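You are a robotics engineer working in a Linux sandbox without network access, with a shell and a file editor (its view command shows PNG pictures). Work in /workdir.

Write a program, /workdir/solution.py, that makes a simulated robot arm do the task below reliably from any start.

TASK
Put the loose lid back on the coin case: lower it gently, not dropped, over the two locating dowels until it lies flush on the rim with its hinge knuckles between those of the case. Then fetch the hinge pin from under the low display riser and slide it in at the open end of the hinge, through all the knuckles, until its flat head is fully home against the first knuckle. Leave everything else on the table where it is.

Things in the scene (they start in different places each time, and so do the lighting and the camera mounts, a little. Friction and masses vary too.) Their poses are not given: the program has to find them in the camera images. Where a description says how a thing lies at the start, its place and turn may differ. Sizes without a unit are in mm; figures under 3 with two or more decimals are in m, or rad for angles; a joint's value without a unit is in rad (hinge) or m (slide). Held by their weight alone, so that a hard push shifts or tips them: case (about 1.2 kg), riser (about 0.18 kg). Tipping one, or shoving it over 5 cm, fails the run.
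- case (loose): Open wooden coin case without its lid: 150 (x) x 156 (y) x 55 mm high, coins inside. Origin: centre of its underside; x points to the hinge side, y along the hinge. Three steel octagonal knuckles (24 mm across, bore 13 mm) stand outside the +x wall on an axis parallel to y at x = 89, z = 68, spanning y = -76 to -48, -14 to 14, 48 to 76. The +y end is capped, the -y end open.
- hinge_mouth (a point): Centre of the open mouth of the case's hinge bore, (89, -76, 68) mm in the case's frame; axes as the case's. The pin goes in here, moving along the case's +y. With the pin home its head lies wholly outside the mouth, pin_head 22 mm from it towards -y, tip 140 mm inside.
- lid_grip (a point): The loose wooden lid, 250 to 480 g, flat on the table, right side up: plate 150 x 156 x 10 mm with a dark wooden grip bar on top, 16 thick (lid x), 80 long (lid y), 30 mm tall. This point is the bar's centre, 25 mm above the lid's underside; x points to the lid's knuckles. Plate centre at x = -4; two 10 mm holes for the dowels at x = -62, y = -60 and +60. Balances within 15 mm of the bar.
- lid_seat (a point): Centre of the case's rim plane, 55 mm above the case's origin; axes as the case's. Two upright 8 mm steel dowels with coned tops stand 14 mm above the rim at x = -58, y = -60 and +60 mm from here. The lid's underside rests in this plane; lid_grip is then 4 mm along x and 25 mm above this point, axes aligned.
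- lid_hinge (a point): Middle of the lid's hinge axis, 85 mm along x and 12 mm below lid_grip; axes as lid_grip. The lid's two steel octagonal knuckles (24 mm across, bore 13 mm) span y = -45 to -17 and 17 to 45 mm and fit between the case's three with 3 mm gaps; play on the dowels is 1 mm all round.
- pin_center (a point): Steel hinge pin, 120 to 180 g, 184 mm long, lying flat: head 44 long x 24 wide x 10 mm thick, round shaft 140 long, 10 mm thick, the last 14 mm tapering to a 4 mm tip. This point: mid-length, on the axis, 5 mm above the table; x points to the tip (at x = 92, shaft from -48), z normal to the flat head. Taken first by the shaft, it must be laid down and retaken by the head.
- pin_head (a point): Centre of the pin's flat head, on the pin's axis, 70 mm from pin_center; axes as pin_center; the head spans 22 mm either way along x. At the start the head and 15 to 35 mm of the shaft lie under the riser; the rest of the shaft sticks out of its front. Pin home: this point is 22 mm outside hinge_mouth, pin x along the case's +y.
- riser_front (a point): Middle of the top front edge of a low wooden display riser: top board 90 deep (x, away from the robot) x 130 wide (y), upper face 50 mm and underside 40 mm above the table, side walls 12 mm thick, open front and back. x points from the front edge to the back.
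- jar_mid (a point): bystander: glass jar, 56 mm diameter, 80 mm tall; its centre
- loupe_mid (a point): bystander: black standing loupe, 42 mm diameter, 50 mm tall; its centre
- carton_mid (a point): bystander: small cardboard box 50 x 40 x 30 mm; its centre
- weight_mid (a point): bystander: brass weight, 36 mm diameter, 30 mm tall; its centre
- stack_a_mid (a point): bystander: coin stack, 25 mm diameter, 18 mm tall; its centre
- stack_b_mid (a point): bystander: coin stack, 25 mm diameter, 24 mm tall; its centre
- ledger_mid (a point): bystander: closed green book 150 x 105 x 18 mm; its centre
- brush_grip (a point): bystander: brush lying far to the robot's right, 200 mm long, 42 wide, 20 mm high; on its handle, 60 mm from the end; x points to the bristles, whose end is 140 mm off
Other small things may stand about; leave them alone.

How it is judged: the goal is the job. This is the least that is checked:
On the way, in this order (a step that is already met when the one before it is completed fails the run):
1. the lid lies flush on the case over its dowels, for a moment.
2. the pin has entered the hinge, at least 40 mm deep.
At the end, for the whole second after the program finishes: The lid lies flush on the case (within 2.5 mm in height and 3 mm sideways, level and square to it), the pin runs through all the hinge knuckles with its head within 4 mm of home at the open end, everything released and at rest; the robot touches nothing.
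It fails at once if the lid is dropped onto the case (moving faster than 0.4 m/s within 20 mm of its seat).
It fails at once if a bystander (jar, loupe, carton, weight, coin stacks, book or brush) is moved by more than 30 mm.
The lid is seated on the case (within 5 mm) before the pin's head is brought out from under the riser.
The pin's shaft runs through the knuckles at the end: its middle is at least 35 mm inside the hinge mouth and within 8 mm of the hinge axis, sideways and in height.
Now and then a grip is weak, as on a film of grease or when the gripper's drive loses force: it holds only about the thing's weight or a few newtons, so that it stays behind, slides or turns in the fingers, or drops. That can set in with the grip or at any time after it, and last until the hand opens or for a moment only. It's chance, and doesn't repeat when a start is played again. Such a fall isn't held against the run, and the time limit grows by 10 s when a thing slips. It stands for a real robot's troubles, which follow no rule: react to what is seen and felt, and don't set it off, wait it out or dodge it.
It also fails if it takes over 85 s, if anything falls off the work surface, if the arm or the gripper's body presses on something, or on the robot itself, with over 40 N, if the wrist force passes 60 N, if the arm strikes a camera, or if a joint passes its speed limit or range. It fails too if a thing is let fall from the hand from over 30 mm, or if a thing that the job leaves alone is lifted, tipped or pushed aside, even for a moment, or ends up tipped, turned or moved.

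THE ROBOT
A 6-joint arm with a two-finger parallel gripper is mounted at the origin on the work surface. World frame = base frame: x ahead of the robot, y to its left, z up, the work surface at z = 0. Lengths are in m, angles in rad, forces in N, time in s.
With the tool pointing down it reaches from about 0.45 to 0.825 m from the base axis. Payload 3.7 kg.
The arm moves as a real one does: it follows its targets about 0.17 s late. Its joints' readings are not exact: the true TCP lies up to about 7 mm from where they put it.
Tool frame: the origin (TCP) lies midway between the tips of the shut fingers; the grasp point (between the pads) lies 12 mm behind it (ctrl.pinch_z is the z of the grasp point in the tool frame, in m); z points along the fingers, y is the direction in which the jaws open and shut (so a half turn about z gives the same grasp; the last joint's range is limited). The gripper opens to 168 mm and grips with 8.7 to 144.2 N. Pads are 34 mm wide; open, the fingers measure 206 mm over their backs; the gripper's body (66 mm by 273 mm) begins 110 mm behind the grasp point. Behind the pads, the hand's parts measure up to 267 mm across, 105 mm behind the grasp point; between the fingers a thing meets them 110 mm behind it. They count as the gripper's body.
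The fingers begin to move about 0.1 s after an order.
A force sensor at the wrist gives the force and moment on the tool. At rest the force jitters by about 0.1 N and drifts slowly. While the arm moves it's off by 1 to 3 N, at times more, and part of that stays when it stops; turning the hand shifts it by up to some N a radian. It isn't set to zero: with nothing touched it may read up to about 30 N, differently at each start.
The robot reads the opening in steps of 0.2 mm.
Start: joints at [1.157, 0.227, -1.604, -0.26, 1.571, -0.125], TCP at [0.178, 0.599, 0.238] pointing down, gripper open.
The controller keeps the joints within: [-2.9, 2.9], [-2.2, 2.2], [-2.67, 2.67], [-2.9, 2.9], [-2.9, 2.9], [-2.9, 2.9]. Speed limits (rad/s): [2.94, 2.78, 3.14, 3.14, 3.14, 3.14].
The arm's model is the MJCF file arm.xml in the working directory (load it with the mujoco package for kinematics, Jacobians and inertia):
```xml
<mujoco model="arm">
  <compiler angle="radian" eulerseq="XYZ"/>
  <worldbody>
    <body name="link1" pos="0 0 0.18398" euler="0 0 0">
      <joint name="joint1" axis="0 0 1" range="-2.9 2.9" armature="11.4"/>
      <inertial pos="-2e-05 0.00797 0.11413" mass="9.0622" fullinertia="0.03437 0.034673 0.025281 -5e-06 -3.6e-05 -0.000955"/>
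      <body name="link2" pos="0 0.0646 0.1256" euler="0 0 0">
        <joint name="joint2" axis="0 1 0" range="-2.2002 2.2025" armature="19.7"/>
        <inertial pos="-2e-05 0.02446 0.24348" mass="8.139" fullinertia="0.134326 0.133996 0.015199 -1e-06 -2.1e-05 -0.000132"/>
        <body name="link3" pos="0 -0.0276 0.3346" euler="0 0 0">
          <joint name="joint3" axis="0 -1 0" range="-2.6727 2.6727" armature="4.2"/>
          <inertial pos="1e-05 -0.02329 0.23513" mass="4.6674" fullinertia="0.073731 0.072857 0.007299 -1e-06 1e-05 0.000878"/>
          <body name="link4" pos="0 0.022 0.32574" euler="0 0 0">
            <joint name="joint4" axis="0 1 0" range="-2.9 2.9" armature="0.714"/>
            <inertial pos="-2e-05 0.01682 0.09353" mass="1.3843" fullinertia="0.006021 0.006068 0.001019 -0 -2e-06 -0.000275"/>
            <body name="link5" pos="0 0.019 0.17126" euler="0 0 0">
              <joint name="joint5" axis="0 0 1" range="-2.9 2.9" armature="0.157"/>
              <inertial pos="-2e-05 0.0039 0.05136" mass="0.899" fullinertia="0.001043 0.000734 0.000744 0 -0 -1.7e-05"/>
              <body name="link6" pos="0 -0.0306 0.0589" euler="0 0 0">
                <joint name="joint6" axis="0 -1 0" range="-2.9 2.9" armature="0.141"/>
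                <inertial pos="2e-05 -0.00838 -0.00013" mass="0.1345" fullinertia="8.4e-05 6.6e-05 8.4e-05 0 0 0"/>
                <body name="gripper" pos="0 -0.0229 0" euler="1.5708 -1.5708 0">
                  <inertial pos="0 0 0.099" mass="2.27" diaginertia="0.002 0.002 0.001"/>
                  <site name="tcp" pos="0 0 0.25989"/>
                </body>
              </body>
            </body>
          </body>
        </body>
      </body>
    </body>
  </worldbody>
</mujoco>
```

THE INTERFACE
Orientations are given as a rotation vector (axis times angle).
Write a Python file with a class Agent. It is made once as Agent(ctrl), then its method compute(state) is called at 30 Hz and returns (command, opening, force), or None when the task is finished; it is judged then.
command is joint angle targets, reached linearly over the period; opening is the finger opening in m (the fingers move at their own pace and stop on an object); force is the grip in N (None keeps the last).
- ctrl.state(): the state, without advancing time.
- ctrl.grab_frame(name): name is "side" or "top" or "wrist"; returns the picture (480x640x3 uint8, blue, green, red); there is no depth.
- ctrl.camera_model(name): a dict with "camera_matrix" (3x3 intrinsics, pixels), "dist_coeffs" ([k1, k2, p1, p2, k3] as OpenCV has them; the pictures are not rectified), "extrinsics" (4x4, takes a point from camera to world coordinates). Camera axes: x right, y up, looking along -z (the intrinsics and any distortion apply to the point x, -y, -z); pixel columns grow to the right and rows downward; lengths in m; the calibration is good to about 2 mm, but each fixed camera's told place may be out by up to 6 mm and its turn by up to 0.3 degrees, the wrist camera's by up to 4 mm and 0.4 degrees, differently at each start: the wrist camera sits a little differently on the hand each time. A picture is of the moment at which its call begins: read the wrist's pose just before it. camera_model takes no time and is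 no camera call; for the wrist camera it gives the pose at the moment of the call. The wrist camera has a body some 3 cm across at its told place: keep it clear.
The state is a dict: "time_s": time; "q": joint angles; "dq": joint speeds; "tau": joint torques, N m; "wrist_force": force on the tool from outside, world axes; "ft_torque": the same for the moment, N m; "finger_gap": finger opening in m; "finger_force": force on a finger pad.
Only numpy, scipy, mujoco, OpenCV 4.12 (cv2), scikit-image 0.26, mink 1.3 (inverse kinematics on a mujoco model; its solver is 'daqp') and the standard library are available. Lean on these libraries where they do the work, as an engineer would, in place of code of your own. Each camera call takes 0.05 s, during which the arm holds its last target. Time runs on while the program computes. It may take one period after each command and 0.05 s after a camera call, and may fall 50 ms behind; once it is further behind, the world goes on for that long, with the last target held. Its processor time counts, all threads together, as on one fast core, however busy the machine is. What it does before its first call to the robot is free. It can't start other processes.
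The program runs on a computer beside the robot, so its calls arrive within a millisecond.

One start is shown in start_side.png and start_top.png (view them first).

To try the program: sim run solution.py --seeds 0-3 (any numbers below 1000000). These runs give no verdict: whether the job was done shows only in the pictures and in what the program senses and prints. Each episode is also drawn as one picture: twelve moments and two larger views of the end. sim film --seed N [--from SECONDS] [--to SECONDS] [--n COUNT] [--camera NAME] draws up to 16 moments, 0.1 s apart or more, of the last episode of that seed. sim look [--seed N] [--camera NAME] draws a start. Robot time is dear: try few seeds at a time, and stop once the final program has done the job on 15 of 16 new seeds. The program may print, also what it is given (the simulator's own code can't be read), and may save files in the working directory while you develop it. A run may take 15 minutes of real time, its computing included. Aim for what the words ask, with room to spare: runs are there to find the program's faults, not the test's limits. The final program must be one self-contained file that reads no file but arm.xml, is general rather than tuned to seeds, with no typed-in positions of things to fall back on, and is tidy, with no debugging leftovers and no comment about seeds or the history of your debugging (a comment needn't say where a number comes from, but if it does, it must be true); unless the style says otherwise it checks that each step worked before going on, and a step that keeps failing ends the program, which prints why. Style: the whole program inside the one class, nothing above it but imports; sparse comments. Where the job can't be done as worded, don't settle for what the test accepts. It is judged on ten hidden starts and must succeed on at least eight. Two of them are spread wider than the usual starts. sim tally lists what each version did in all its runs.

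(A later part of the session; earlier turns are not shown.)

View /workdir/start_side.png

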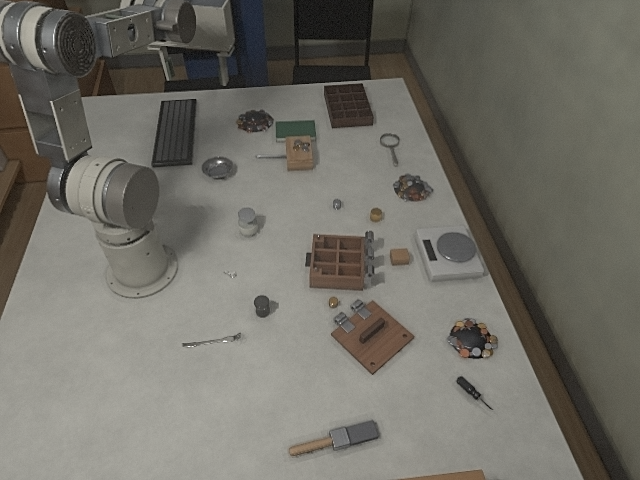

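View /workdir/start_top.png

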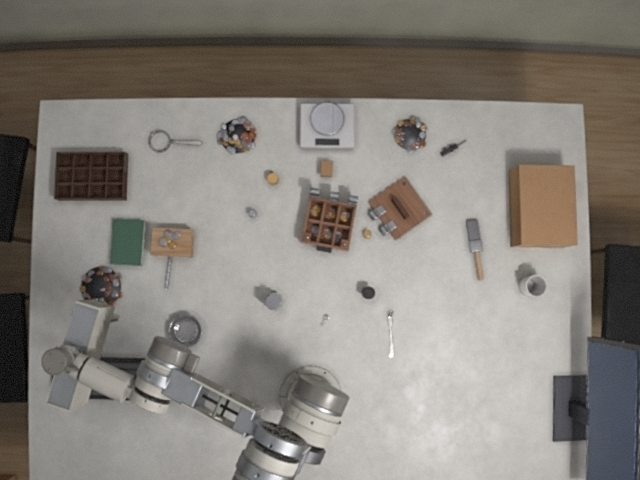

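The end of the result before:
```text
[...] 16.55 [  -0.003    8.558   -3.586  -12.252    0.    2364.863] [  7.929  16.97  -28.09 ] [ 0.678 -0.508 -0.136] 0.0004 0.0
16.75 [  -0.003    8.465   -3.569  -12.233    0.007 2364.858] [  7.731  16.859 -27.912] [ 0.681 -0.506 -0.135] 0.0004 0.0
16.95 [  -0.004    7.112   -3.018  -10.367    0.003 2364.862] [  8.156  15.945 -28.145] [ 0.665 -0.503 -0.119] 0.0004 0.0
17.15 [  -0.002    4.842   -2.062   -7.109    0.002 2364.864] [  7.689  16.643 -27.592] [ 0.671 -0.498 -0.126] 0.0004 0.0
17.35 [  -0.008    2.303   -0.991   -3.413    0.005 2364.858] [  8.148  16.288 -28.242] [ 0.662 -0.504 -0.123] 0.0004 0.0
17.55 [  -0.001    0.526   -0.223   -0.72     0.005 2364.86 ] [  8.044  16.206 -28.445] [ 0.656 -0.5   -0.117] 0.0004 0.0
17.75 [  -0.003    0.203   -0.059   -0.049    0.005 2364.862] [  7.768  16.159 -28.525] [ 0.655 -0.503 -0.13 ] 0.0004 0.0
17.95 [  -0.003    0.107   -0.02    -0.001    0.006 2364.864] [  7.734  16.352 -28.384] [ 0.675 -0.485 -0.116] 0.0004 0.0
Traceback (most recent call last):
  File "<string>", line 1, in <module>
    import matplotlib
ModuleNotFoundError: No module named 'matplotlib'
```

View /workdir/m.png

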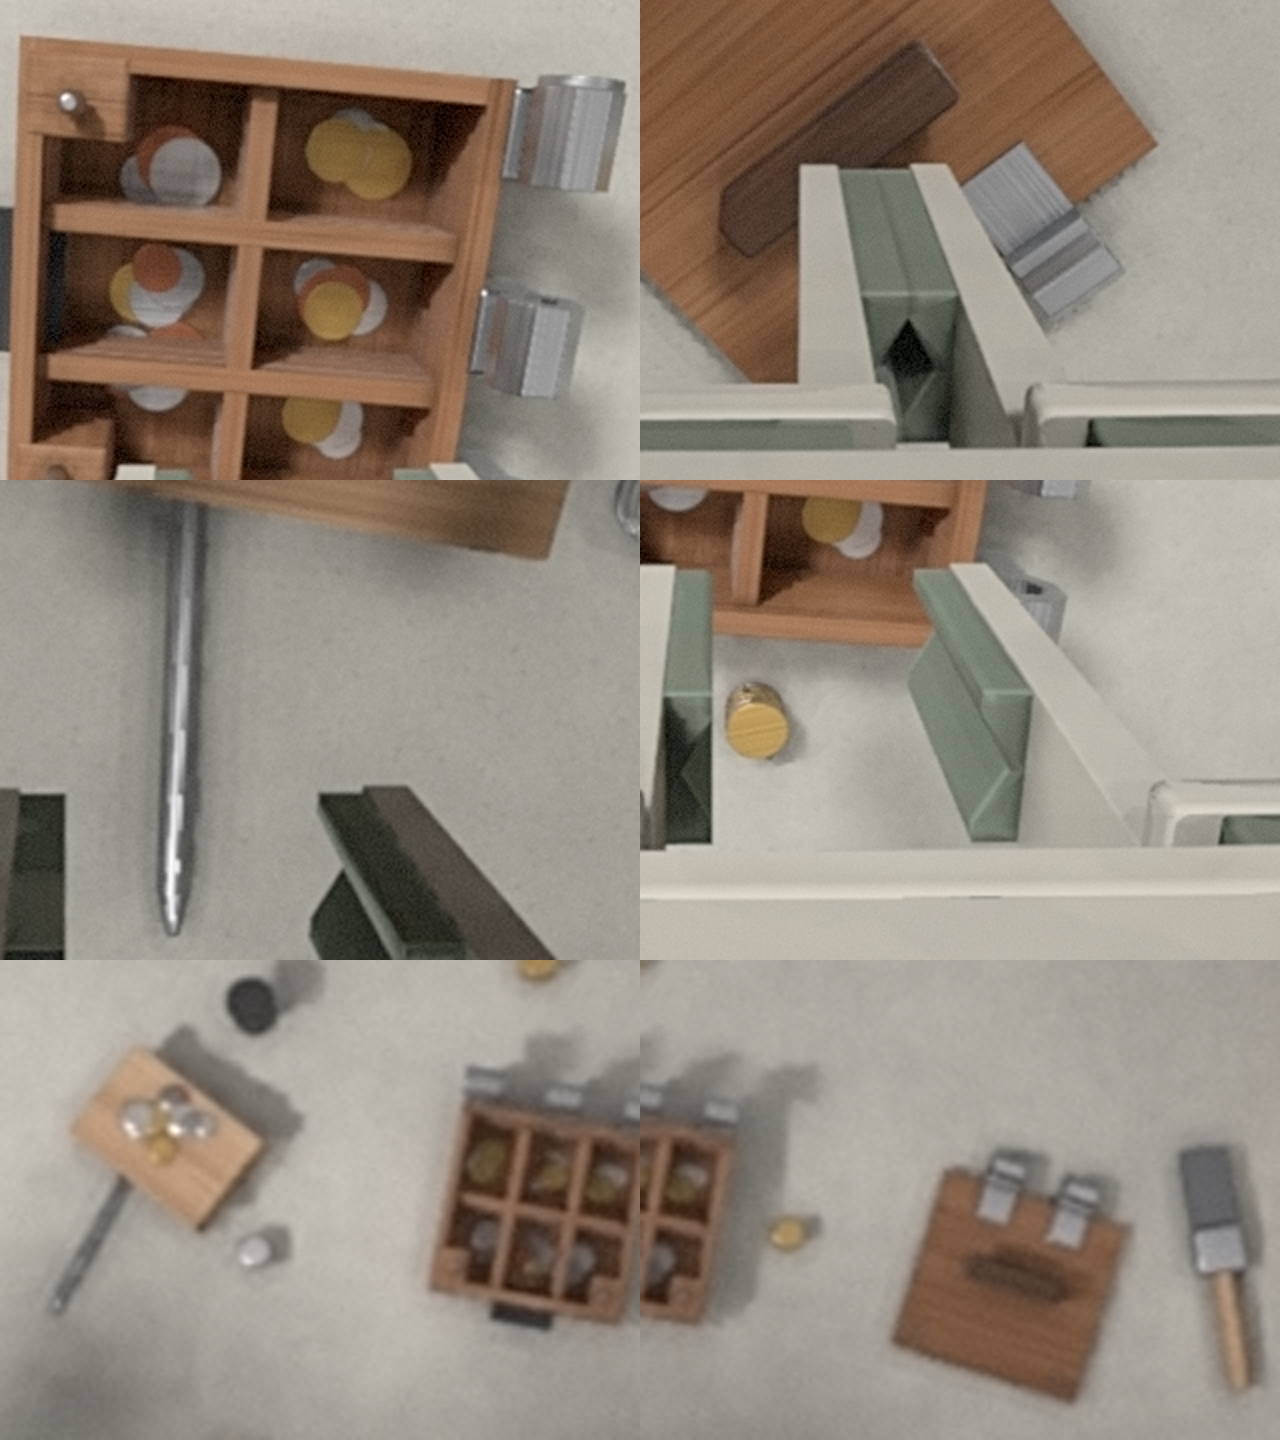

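```bash
cd /workdir; cat > vis.py <<'E'
import itertools

import cv2
import numpy as np
from scipy.optimize import least_squares
from scipy.spatial.transform import Rotation


class Agent:
    # Boxes in mm as (x0, x1, y0, y1, z0, z1). Origins: centre of the underside; the pin's is pin_center.
    KNUCKLES = [(73, 102, y - 14, y + 14, 35, 81) for y in (-62, 0, 62)]
    LEAVES = [(50, 102, y - 14, y + 14, 0, 25) for y in (-31, 31)]
    LATCH = (-86, -73, -25, 25, 20, 58)
    BAR = (-4, 12, -40, 40, 10, 40)
    SOLIDS = {
        "case": ((-75, 75, -78, 78, 0, 55), KNUCKLES + [LATCH]),
        "lid": ((-75, 75, -78, 78, 0, 10), LEAVES + [BAR]),
        "riser": ((-45, 45, -65, 65, 40, 50), [(-45, 45, 53, 65, 0, 39), (-45, 45, -65, -53, 0, 39)]),
    }
    # Plan views: height of the picture plane, then rectangles with their redness and darkness.
    PLANS = {
        "case": (0.055, [((-75, 75, -78, 78), 1.0, 0.45)]
                 + [((x - 30, x + 30, y - 20, y + 20), 0.9, 0.75) for x in (-34, 34) for y in (-48, 0, 48)]
                 + [((77, 101, y - 14, y + 14), 0.0, 0.25) for y in (-62, 0, 62)]
                 + [((-85, -75, -25, 25), 0.0, 0.7)]),
        "lid": (0.010, [((-75, 75, -78, 78), 1.0, 0.4), ((-6, 14, -40, 40), 0.8, 0.7)]
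                + [((50, 101, y - 14, y + 14), 0.0, 0.25) for y in (-31, 31)]),
        "riser": (0.050, [((-45, 45, -65, 65), 0.8, 0.15), ((-18, 18, -22, 22), 0.4, 0.15)]),
    }

    @staticmethod
    def pose(p=(0, 0, 0), yaw=0.0, turn=(0, 0, 0)):
        T = np.eye(4)
        T[:3, :3] = (Rotation.from_rotvec(turn) * Rotation.from_euler("z", yaw)).as_matrix()
        T[:3, 3] = p
        return T

    @staticmethod
    def apply(T, points):
        return np.asarray(points, float) @ T[:3, :3].T + T[:3, 3]

    @staticmethod
    def yaw(T):
        return np.arctan2(T[1, 0], T[0, 0])

    def make_view(self, image, model, camera, tool=None, gap=0.0):
        view = dict(K=model["camera_matrix"], dist=np.ravel(model["dist_coeffs"]), eye=camera[:3, 3],
                    to_cam=np.linalg.inv(camera @ np.diag([1.0, -1, -1, 1])))
        clear = np.ones(image.shape[:2], np.uint8)
        if tool is not None:
            for side in (-1, 1):
                finger = list(itertools.product((-0.024, 0.024), (side * (gap / 2 - 0.005), side * (gap / 2 + 0.026)),
                                                (-0.1, 0.004)))
                outline = self.project(view, self.apply(tool, finger)).astype(np.int32)
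                cv2.fillConvexPoly(clear, cv2.convexHull(outline), 0)
            clear[int(self.project(view, self.apply(tool, [(0.012, 0, -0.097)]))[0, 1]):] = 0
        pixels = image[::6, ::6][clear[::6, ::6] > 0].astype(np.float32)
        grey = pixels[np.ptp(pixels, axis=1) < 0.2 * pixels.max(axis=1)]
        white = np.median(grey[grey.sum(axis=1) >= np.median(grey.sum(axis=1))], axis=0)
        view.update(image=image.astype(np.float32) / white, clear=clear)
        return view

    def project(self, view, points):
        p = self.apply(view["to_cam"], points)
        xy = p[..., :2] / np.maximum(p[..., 2:], 1e-3)
        r2 = np.minimum((xy ** 2).sum(-1, keepdims=True), 1.0)
        k1, k2, p1, p2, k3 = view["dist"]
        xy = xy * (1 + r2 * (k1 + r2 * (k2 + r2 * k3)) + 2 * (xy @ [[p2], [p1]])) + r2 * [p2, p1]
        return xy * np.diag(view["K"])[:2] + view["K"][:2, 2]

    @staticmethod
    def sample(image, uv, border=cv2.BORDER_REPLICATE):
        return cv2.remap(image, uv.astype(np.float32), None, cv2.INTER_LINEAR, borderMode=border)

    def rectify(self, view, frame, half, step):
        """The plane z = 0 of frame as a picture (columns along x, rows along y), and where it is seen."""
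        nx, ny = np.round(np.array(half) / step).astype(int)
        x, y = np.meshgrid(np.arange(-nx, nx + 1) * step, np.arange(-ny, ny + 1) * step)
        uv = self.project(view, self.apply(frame, np.dstack([x, y, 0 * x])))
        zoom = np.linalg.norm(uv[ny, nx + 1] - uv[ny, nx])
        image = cv2.GaussianBlur(view["image"], (0, 0), 0.4 * zoom) if zoom > 1.5 else view["image"]
        return self.sample(image, uv), self.sample(view["clear"], uv, cv2.BORDER_CONSTANT) > 0

    def match(self, feature, plan, step, yaws):
        """Best correlation of a turned plan with a rectified picture: score, offset from its centre, yaw."""
        size = len(plan)
        best = (-1.0, None, None)
        for yaw in yaws:
            M = cv2.getRotationMatrix2D((size // 2, size // 2), -np.degrees(yaw), 1)
            turned = cv2.warpAffine(plan, M, (size, size))
            _, score, _, at = cv2.minMaxLoc(cv2.matchTemplate(feature, turned, cv2.TM_CCOEFF_NORMED))
            if score > best[0]:
                best = (score, (np.array(at) + size // 2 - np.array(feature.shape[1::-1]) // 2) * step, yaw)
        return best

    def search(self, view, name, centre, half, yaws, step=0.005, lift=0.0, skip=()):
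        height, parts = self.PLANS[name]
        n = int(0.115 / step) if name != "riser" else int(0.085 / step)
        mm = (np.arange(5 * (2 * n + 1)) - 5 * n - 2) * step * 200
        plan = np.zeros((len(mm), len(mm), 2), np.float32)
        for (x0, x1, y0, y1), red, dark in parts:
            plan[np.ix_((mm > y0) & (mm < y1), (mm > x0) & (mm < x1))] = red, dark
        plan = cv2.resize(plan, (2 * n + 1, 2 * n + 1), interpolation=cv2.INTER_AREA)
        frame = self.pose((*centre[:2], height + lift))
        patch, seen = self.rectify(view, frame, np.array(half) + n * step, step)
        blue, _, red = cv2.split(patch)
        feature = np.dstack([np.clip((red - blue) / (red + blue + 0.05) / 0.3, 0, 1), np.clip(1 - patch.mean(2), 0, 1)])
        feature[~seen] = 0
        for other in skip:
            corners = self.apply(other, [(-.08, -.083, 0), (.08, -.083, 0), (.08, .083, 0), (-.08, .083, 0)])
            outline = (corners[:, :2] - centre[:2]) / step + np.array(seen.shape[::-1]) // 2
            cv2.fillConvexPoly(feature, np.round(outline).astype(np.int32), (0, 0))
        score, offset, yaw = self.match(feature, plan, step, yaws)
        return self.pose((*(centre[:2] + offset), lift), yaw), score

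    @staticmethod
    def silhouette(box, eye):
        """Points on the outline of a box seen from eye, and the directions that lead out of the outline."""
        lo, hi = np.reshape(box, (3, 2)).T / 1000
        points, outward = [], []
        for along in range(3):
            a, b = (along + 1) % 3, (along + 2) % 3
            for sa, sb in itertools.product((-1, 1), repeat=2):
                corner = np.zeros(3)
                corner[a], corner[b] = (hi if sa > 0 else lo)[a], (hi if sb > 0 else lo)[b]
                if (sa * (eye - corner)[a] > 0) != (sb * (eye - corner)[b] > 0):
                    out = np.cross(np.eye(3)[along], eye - corner)
                    out *= np.sign(out @ (corner - (lo + hi) / 2)) / np.linalg.norm(out)
                    for s in np.arange(lo[along] + 0.003, hi[along] - 0.002, 0.003):
                        points.append(corner + s * np.eye(3)[along])
                        outward.append(out)
        return np.reshape(points, (-1, 3)), np.reshape(outward, (-1, 3))

    @staticmethod
    def crosses(box, eye, points):
        lo, hi = np.reshape(box, (3, 2)).T / 1000
        ray = points - eye + 1e-9
        t = np.stack([(lo - 0.002 - eye) / ray, (hi + 0.002 - eye) / ray])
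        return t.min(0).max(1) < t.max(0).min(1)

    def wood_edges(self, name, eye):
        """Model points where the redness steps, and the directions in which it falls."""
        body, others = self.SOLIDS[name]
        points, falls = self.silhouette(body, eye)
        keep = ~np.any([self.crosses(box, eye, points) for box in others], axis=0)
        points, falls = points[keep], falls[keep]
        if name == "lid":
            bar, out = self.silhouette(self.BAR, eye)
            ring = np.array([(np.cos(a), np.sin(a), 0) for a in np.arange(12) * np.pi / 6])
            holes = [0.005 * ring + (-0.058, y, 0.010) for y in (-0.06, 0.06)]
            points, falls = np.vstack([points, bar[::2], *holes]), np.vstack([falls, -out[::2], -ring, -ring])
        return points, falls

    def fit(self, view, name, T, slack, reaches=(14, 7, 3, 3)):
        """Refine T on the picture's edges. slack: spreads of its height and tilt. Returns T and the share matched."""
        wood = cv2.GaussianBlur(view["image"][..., 2] - view["image"][..., 0], (0, 0), 0.8)
        weights = 1 / np.array([0.05, 0.05, slack[0], slack[1], slack[1], 0.5])
        x = np.zeros(6)
        moved = lambda x: T @ self.pose(x[:3], 0, x[3:])
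        for reach in reaches:
            now = moved(x)
            points, falls = self.wood_edges(name, self.apply(np.linalg.inv(now), view["eye"]))
            uv = self.project(view, self.apply(now, points))
            normal = self.project(view, self.apply(now, points + 0.001 * falls)) - uv
            normal /= np.linalg.norm(normal, axis=1, keepdims=True)
            steps = np.arange(-reach - 2, reach + 3)
            rays = uv[:, None] + steps[:, None] * normal[:, None]
            seen = self.sample(view["clear"], rays, cv2.BORDER_CONSTANT).all(1)
            if seen.sum() < 30:
                return now, 0.0
            points, uv, normal = points[seen], uv[seen], normal[seen]
            drop = -np.gradient(self.sample(wood, rays[seen]), axis=1)
            at = np.argmax((drop * np.exp(-0.5 * (steps / reach) ** 2))[:, 2:-2], axis=1) + 2
            before, peak, after = (drop[np.arange(len(at)), at + k] for k in (-1, 0, 1))
            found = steps[at] + np.clip(0.5 * (after - before) / np.maximum(2 * peak - before - after, 1e-6), -1, 1)
            strong = peak > 0.015
            target = uv + found[:, None] * normal
            miss = lambda x: ((self.project(view, self.apply(moved(x), points)) - target) * normal).sum(1)
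            scale = reach / 6
            robust = lambda r: np.sign(r) * np.sqrt(np.log1p((r / scale) ** 2))
            x = least_squares(lambda x: np.r_[robust(miss(x)[strong]), weights * x], x, method="lm",
                              x_scale=0.001, ftol=1e-3, max_nfev=60).x
        view["dbg"] = target, strong & (abs(miss(x)) < 1.2)
        return moved(x), np.mean(strong & (abs(miss(x)) < 1.2))
E
cat > t1.py <<'E'
import pickle,time,cv2,numpy as np
from vis import *
np.set_printoptions(precision=4,suppress=True,linewidth=200)
A=Agent(); sh={s['name']:s for s in pickle.load(open('d/p1.pkl','rb'))[0]}
cm=sh['top']['cm']; out=[]
for i in list(range(1,7))+list(range(8,32)):
    im=cv2.imread(f'pics/look_{i}.png'); t=time.process_time()
    v=A.make_view(im,cm,cm['extrinsics']); c=np.array([.58,0]); h=(.25,.58)
    case,s1=A.search(v,'case',c,h,np.radians(np.arange(-60,61,6)))
    lid,s2=A.search(v,'lid',c,h,np.radians(np.arange(0,360,9)),skip=[case])
    ris,s3=A.search(v,'riser',c,h,np.radians(np.arange(-72,73,8)),skip=[case,lid])
    print(i,'%.2f %.2f %.2f  t=%.2f'%(s1,s2,s3,time.process_time()-t),*[np.r_[T[:2,3],np.degrees(A.yaw(T))] for T in (case,lid,ris)])
    for T,z,col in ((case,.055,(0,0,255)),(lid,.01,(0,255,0)),(ris,.05,(255,0,0))):
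        uv=A.project(v,A.apply(T,[(0,0,z),(.12,0,z)])).astype(int); cv2.arrowedLine(im,tuple(uv[0]),tuple(uv[1]),col,1)
    out.append(im[130:310,110:500])
cv2.imwrite('m.png',np.vstack([np.hstack(out[r*5:r*5+5]) for r in range(6)]))
E
OMP_NUM_THREADS=1 python t1.py
```

View /workdir/m.png

```text
1 0.89 0.96 0.72  t=0.33 [  0.555  -0.06  -12.   ] [  0.495  -0.375 -18.   ] [  0.615   0.235 -40.   ]
2 0.91 0.93 0.83  t=0.33 [ 0.575  0.1   12.   ] [ 0.485 -0.48  36.   ] [ 0.54   0.365 24.   ]
3 0.90 0.83 0.75  t=0.33 [ 0.58 -0.32 54.  ] [  0.44  -0.09 -99.  ] [ 0.54   0.215 -8.   ]
4 0.89 0.80 0.66  t=0.32 [ 0.585 -0.435 48.   ] [  0.585   0.01  -90.   ] [ 0.55  0.41 16.  ]
5 0.88 0.93 0.83  t=0.33 [  0.61   0.01 -12.  ] [  0.505  -0.225 -27.   ] [0.605 0.255 8.   ]
6 0.89 0.81 0.79  t=0.33 [  0.53   0.24 -24.  ] [ 0.63 -0.06 -9.  ] [ 0.65 -0.26 -8.  ]
8 0.88 0.81 0.79  t=0.33 [  0.49   0.26 -60.  ] [  0.42  -0.06 171.  ] [ 0.605 -0.305 24.   ]
9 0.89 0.80 0.69  t=0.33 [ 0.5   -0.435 24.   ] [  0.51    0.115 171.   ] [  0.54    0.285 -16.   ]
10 0.91 0.79 0.75  t=0.33 [ 0.525  0.355 30.   ] [ 0.465 -0.065  9.   ] [  0.62   -0.355 -24.   ]
11 0.89 0.83 0.81  t=0.33 [0.605 0.24  6.   ] [  0.575   0.005 -81.   ] [ 0.525 -0.28  -8.   ]
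12 0.89 0.94 0.78  t=0.33 [  0.525   0.02  -12.   ] [   0.505   -0.2   -144.   ] [  0.665   0.2   -24.   ]
13 0.89 0.95 0.80  t=0.32 [  0.585  -0.025 -12.   ] [  0.535   0.29  -81.   ] [  0.67  -0.25 -16.  ]
14 0.88 0.92 0.76  t=0.32 [ 0.61  0.03 -6.  ] [   0.625   -0.19  -153.   ] [ 0.57   0.435 24.   ]
15 0.89 0.79 0.71  t=0.32 [ 0.55  -0.185 12.   ] [ 0.48  0.08 -9.  ] [0.56  0.395 8.   ]
16 0.89 0.81 0.70  t=0.32 [  0.65   0.25 -18.  ] [   0.605   -0.09  -171.   ] [  0.585  -0.345 -16.   ]
17 0.89 0.78 0.69  t=0.32 [  0.65   0.24 -60.  ] [  0.65  -0.04 171.  ] [ 0.55 -0.36 -8.  ]
18 0.89 0.84 0.78  t=0.32 [ 0.485  0.265 54.   ] [ 0.495 -0.045  0.   ] [ 0.58 -0.34  0.  ]
19 0.87 0.89 0.82  t=0.32 [ 0.435 -0.11  -6.   ] [0.495 0.305 9.   ] [ 0.61  -0.325 16.   ]
20 0.88 0.83 0.71  t=0.32 [  0.575   0.23  -24.   ] [  0.585   0.01  171.   ] [ 0.69  -0.285 24.   ]
21 0.88 0.93 0.78  t=0.32 [ 0.575 -0.045  6.   ] [  0.405  -0.25  -72.   ] [ 0.665  0.25  -8.   ]
22 0.90 0.82 0.74  t=0.32 [ 0.51  0.32 48.  ] [ 0.5  -0.03  0.  ] [  0.565  -0.355 -24.   ]
23 0.88 0.81 0.76  t=0.32 [  0.56   0.31 -48.  ] [  0.415  -0.105 171.   ] [ 0.615 -0.25  16.   ]
24 0.86 0.79 0.71  t=0.32 [  0.535   0.27  -18.   ] [  0.605  -0.095 180.   ] [ 0.555 -0.335 -8.   ]
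25 0.86 0.90 0.68  t=0.31 [  0.485   0.11  -12.   ] [   0.64    -0.325 -144.   ] [0.57  0.385 0.   ]
26 0.90 0.78 0.66  t=0.32 [ 0.585 -0.39  18.   ] [  0.45  -0.09 -90.  ] [ 0.575  0.365 -8.   ]
27 0.89 0.76 0.69  t=0.31 [  0.44  -0.35 -60.  ] [  0.625  -0.11  180.   ] [0.505 0.34  8.   ]
28 0.90 0.94 0.82  t=0.32 [0.47 0.08 6.  ] [  0.605   0.325 -99.   ] [  0.63  -0.3  -24.  ]
29 0.89 0.94 0.73  t=0.32 [ 0.53  0.01 -6.  ] [ 0.535 -0.23  99.   ] [  0.665   0.19  -16.   ]
30 0.86 0.81 0.66  t=0.33 [ 0.46  -0.395 -6.   ] [ 0.585 -0.04  90.   ] [0.585 0.29  0.   ]
31 0.88 0.94 0.69  t=0.33 [ 0.41 -0.13 -6.  ] [  0.64  -0.26 144.  ] [ 0.6  0.2 16. ]
```

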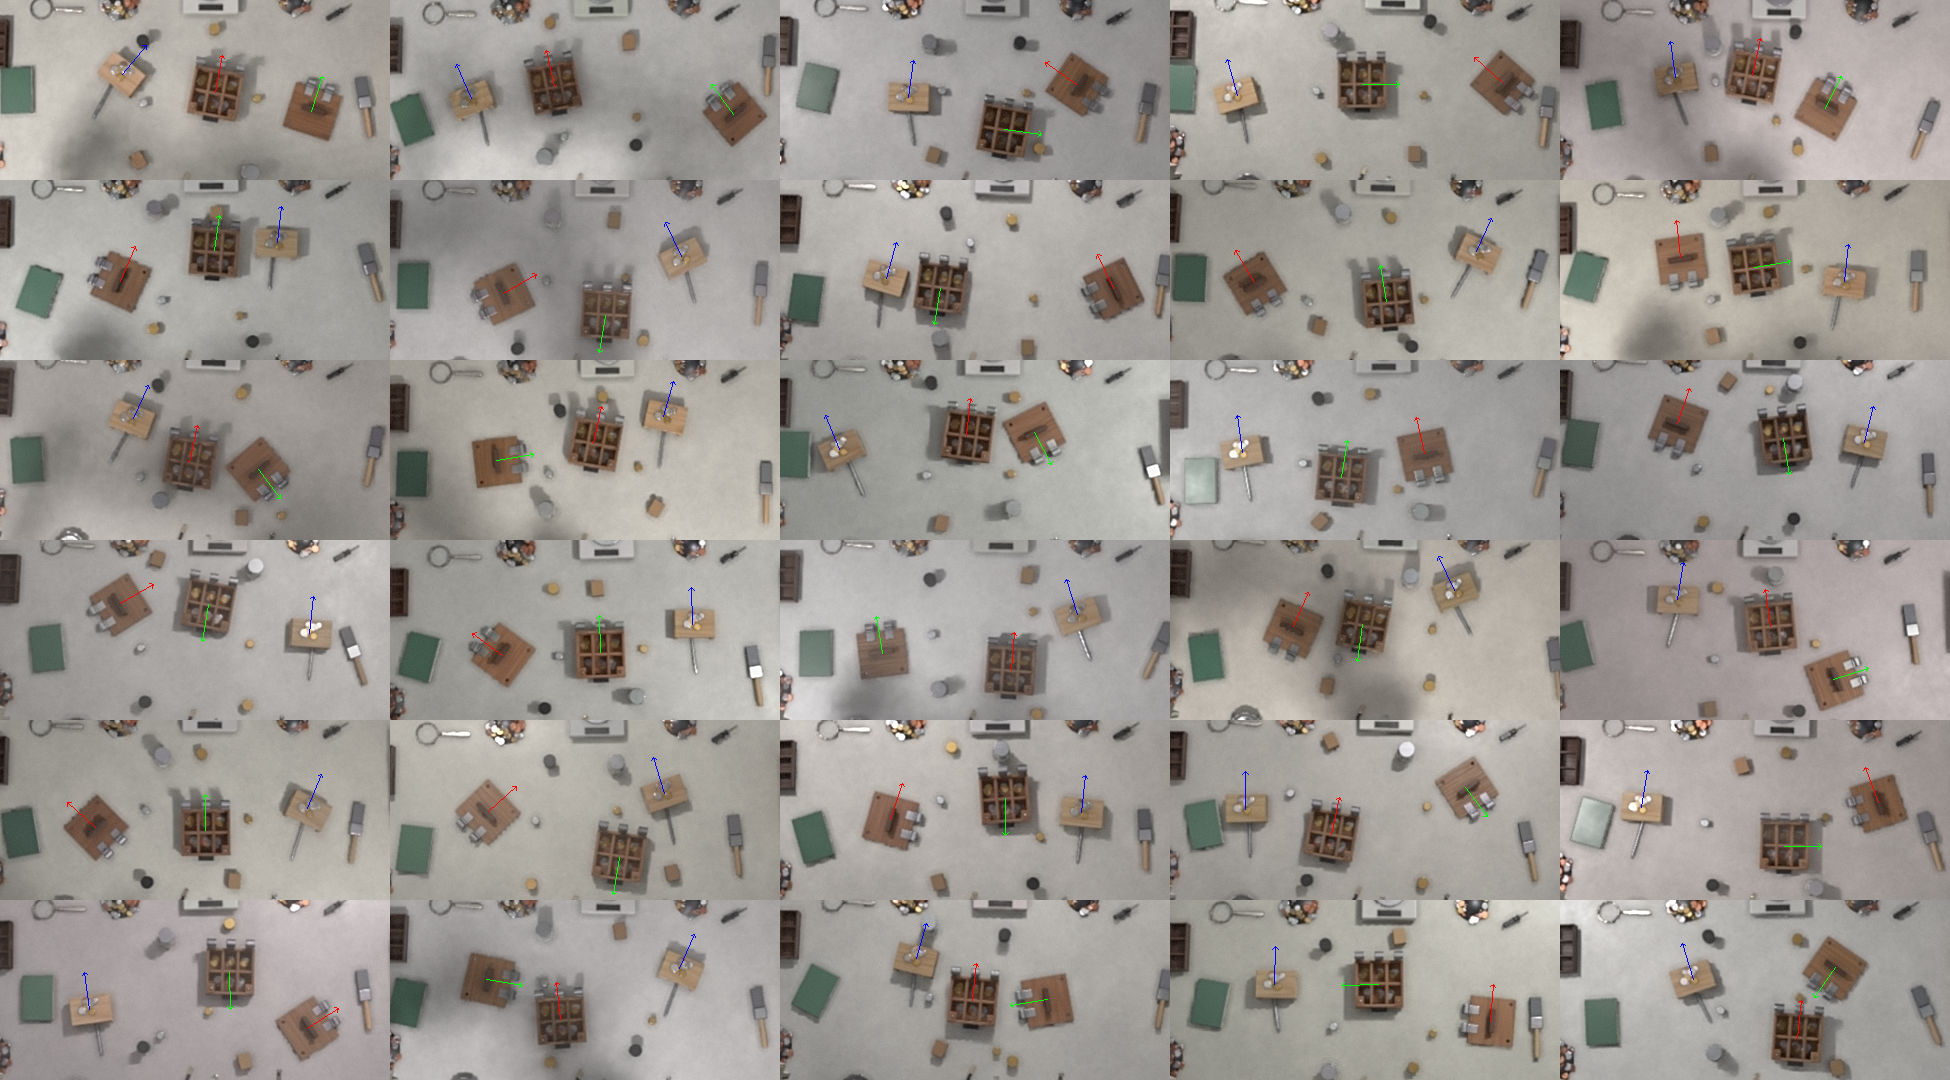

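```bash
cd /workdir; cat > t2.py <<'E'
import pickle,time,cv2,numpy as np
from vis import *
np.set_printoptions(precision=4,suppress=True,linewidth=200)
A=Agent(); sh={s['name']:s for s in pickle.load(open('d/p1.pkl','rb'))[0]}
out=[];o2=[]
for n,name,c,yw in [('case1','case',(.555,-.06),-12),('case2','case',(.555,-.06),-12),('lid1','lid',(.495,-.375),-18),('lid2','lid',(.495,-.375),-18),('pin1','riser',(.615,.235),-40),('pin2','riser',(.615,.235),-40)]:
    s=sh[n]; t=time.process_time(); v=A.make_view(s['im'],s['cm'],s['cm']['extrinsics'],s['T'],s['st']['finger_gap'])
    T,sc=A.search(v,name,np.array(c),(.03,.03),np.radians(yw+np.arange(-10,11,2.5)),step=.003); t1=time.process_time()
    T2,q=A.fit(v,name,T,(.006,.006)); 
    print(n,'%.2f %.2f'%(sc,q),T[:3,3],np.degrees(A.yaw(T)),T2[:3,3],np.degrees(Rotation.from_matrix(T2[:3,:3]).as_euler('xyz')),'%.3f %.3f'%(t1-t,time.process_time()-t1))
    im=s['im'].copy(); im[v['clear']==0]//=2
    for p,g in zip(*v['dbg']): cv2.circle(im,tuple(np.round(p).astype(int)),1,(0,255,0) if g else (0,0,255),-1)
    out.append(im)
    if n in('case1','lid2','pin1'):
        p,_=A.rectify(v,T2@A.pose((0,0,A.PLANS[name][0])),(.11,.11),.22/640); p=np.clip(p*200,0,255).astype(np.uint8)[:640,:640].copy()
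        for k in range(-100,101,10):
            u=int(round(320+k/220*640)); 
            for w in range(-100,101,10): cv2.circle(p,(u,int(round(320+w/220*640))),1,(255,0,0) if k%50 or w%50 else (0,0,255),-1)
        o2.append(p)
cv2.imwrite('m.png',np.vstack([np.hstack(out[:3]),np.hstack(out[3:]),np.hstack(o2)]))
E
OMP_NUM_THREADS=1 python t2.py
```

View /workdir/m.png

```text
case1 0.87 1.00 [ 0.546 -0.066  0.   ] -12.000000000000002 [ 0.5474 -0.0669 -0.0041] [ -0.1017   0.1329 -11.6692] 0.023 0.018
case2 0.79 1.00 [ 0.546 -0.063  0.   ] -14.499999999999998 [ 0.5478 -0.0668 -0.0038] [ -0.2008   0.2479 -11.663 ] 0.020 0.017
lid1 0.72 0.93 [ 0.489 -0.378  0.   ] -18.0 [ 0.4912 -0.3805 -0.0042] [ -0.4223   0.3441 -18.9928] 0.017 0.020
lid2 0.78 0.94 [ 0.489 -0.378  0.   ] -20.499999999999996 [ 0.4919 -0.3799 -0.0039] [ -0.6029   0.4619 -18.9936] 0.018 0.018
pin1 0.78 1.00 [0.609 0.232 0.   ] -37.5 [ 0.6083  0.2325 -0.0064] [ -0.0149   0.0195 -38.3678] 0.015 0.014
pin2 0.74 1.00 [0.609 0.235 0.   ] -37.5 [ 0.6084  0.2324 -0.006 ] [  0.0155   0.0139 -38.3842] 0.016 0.016
```

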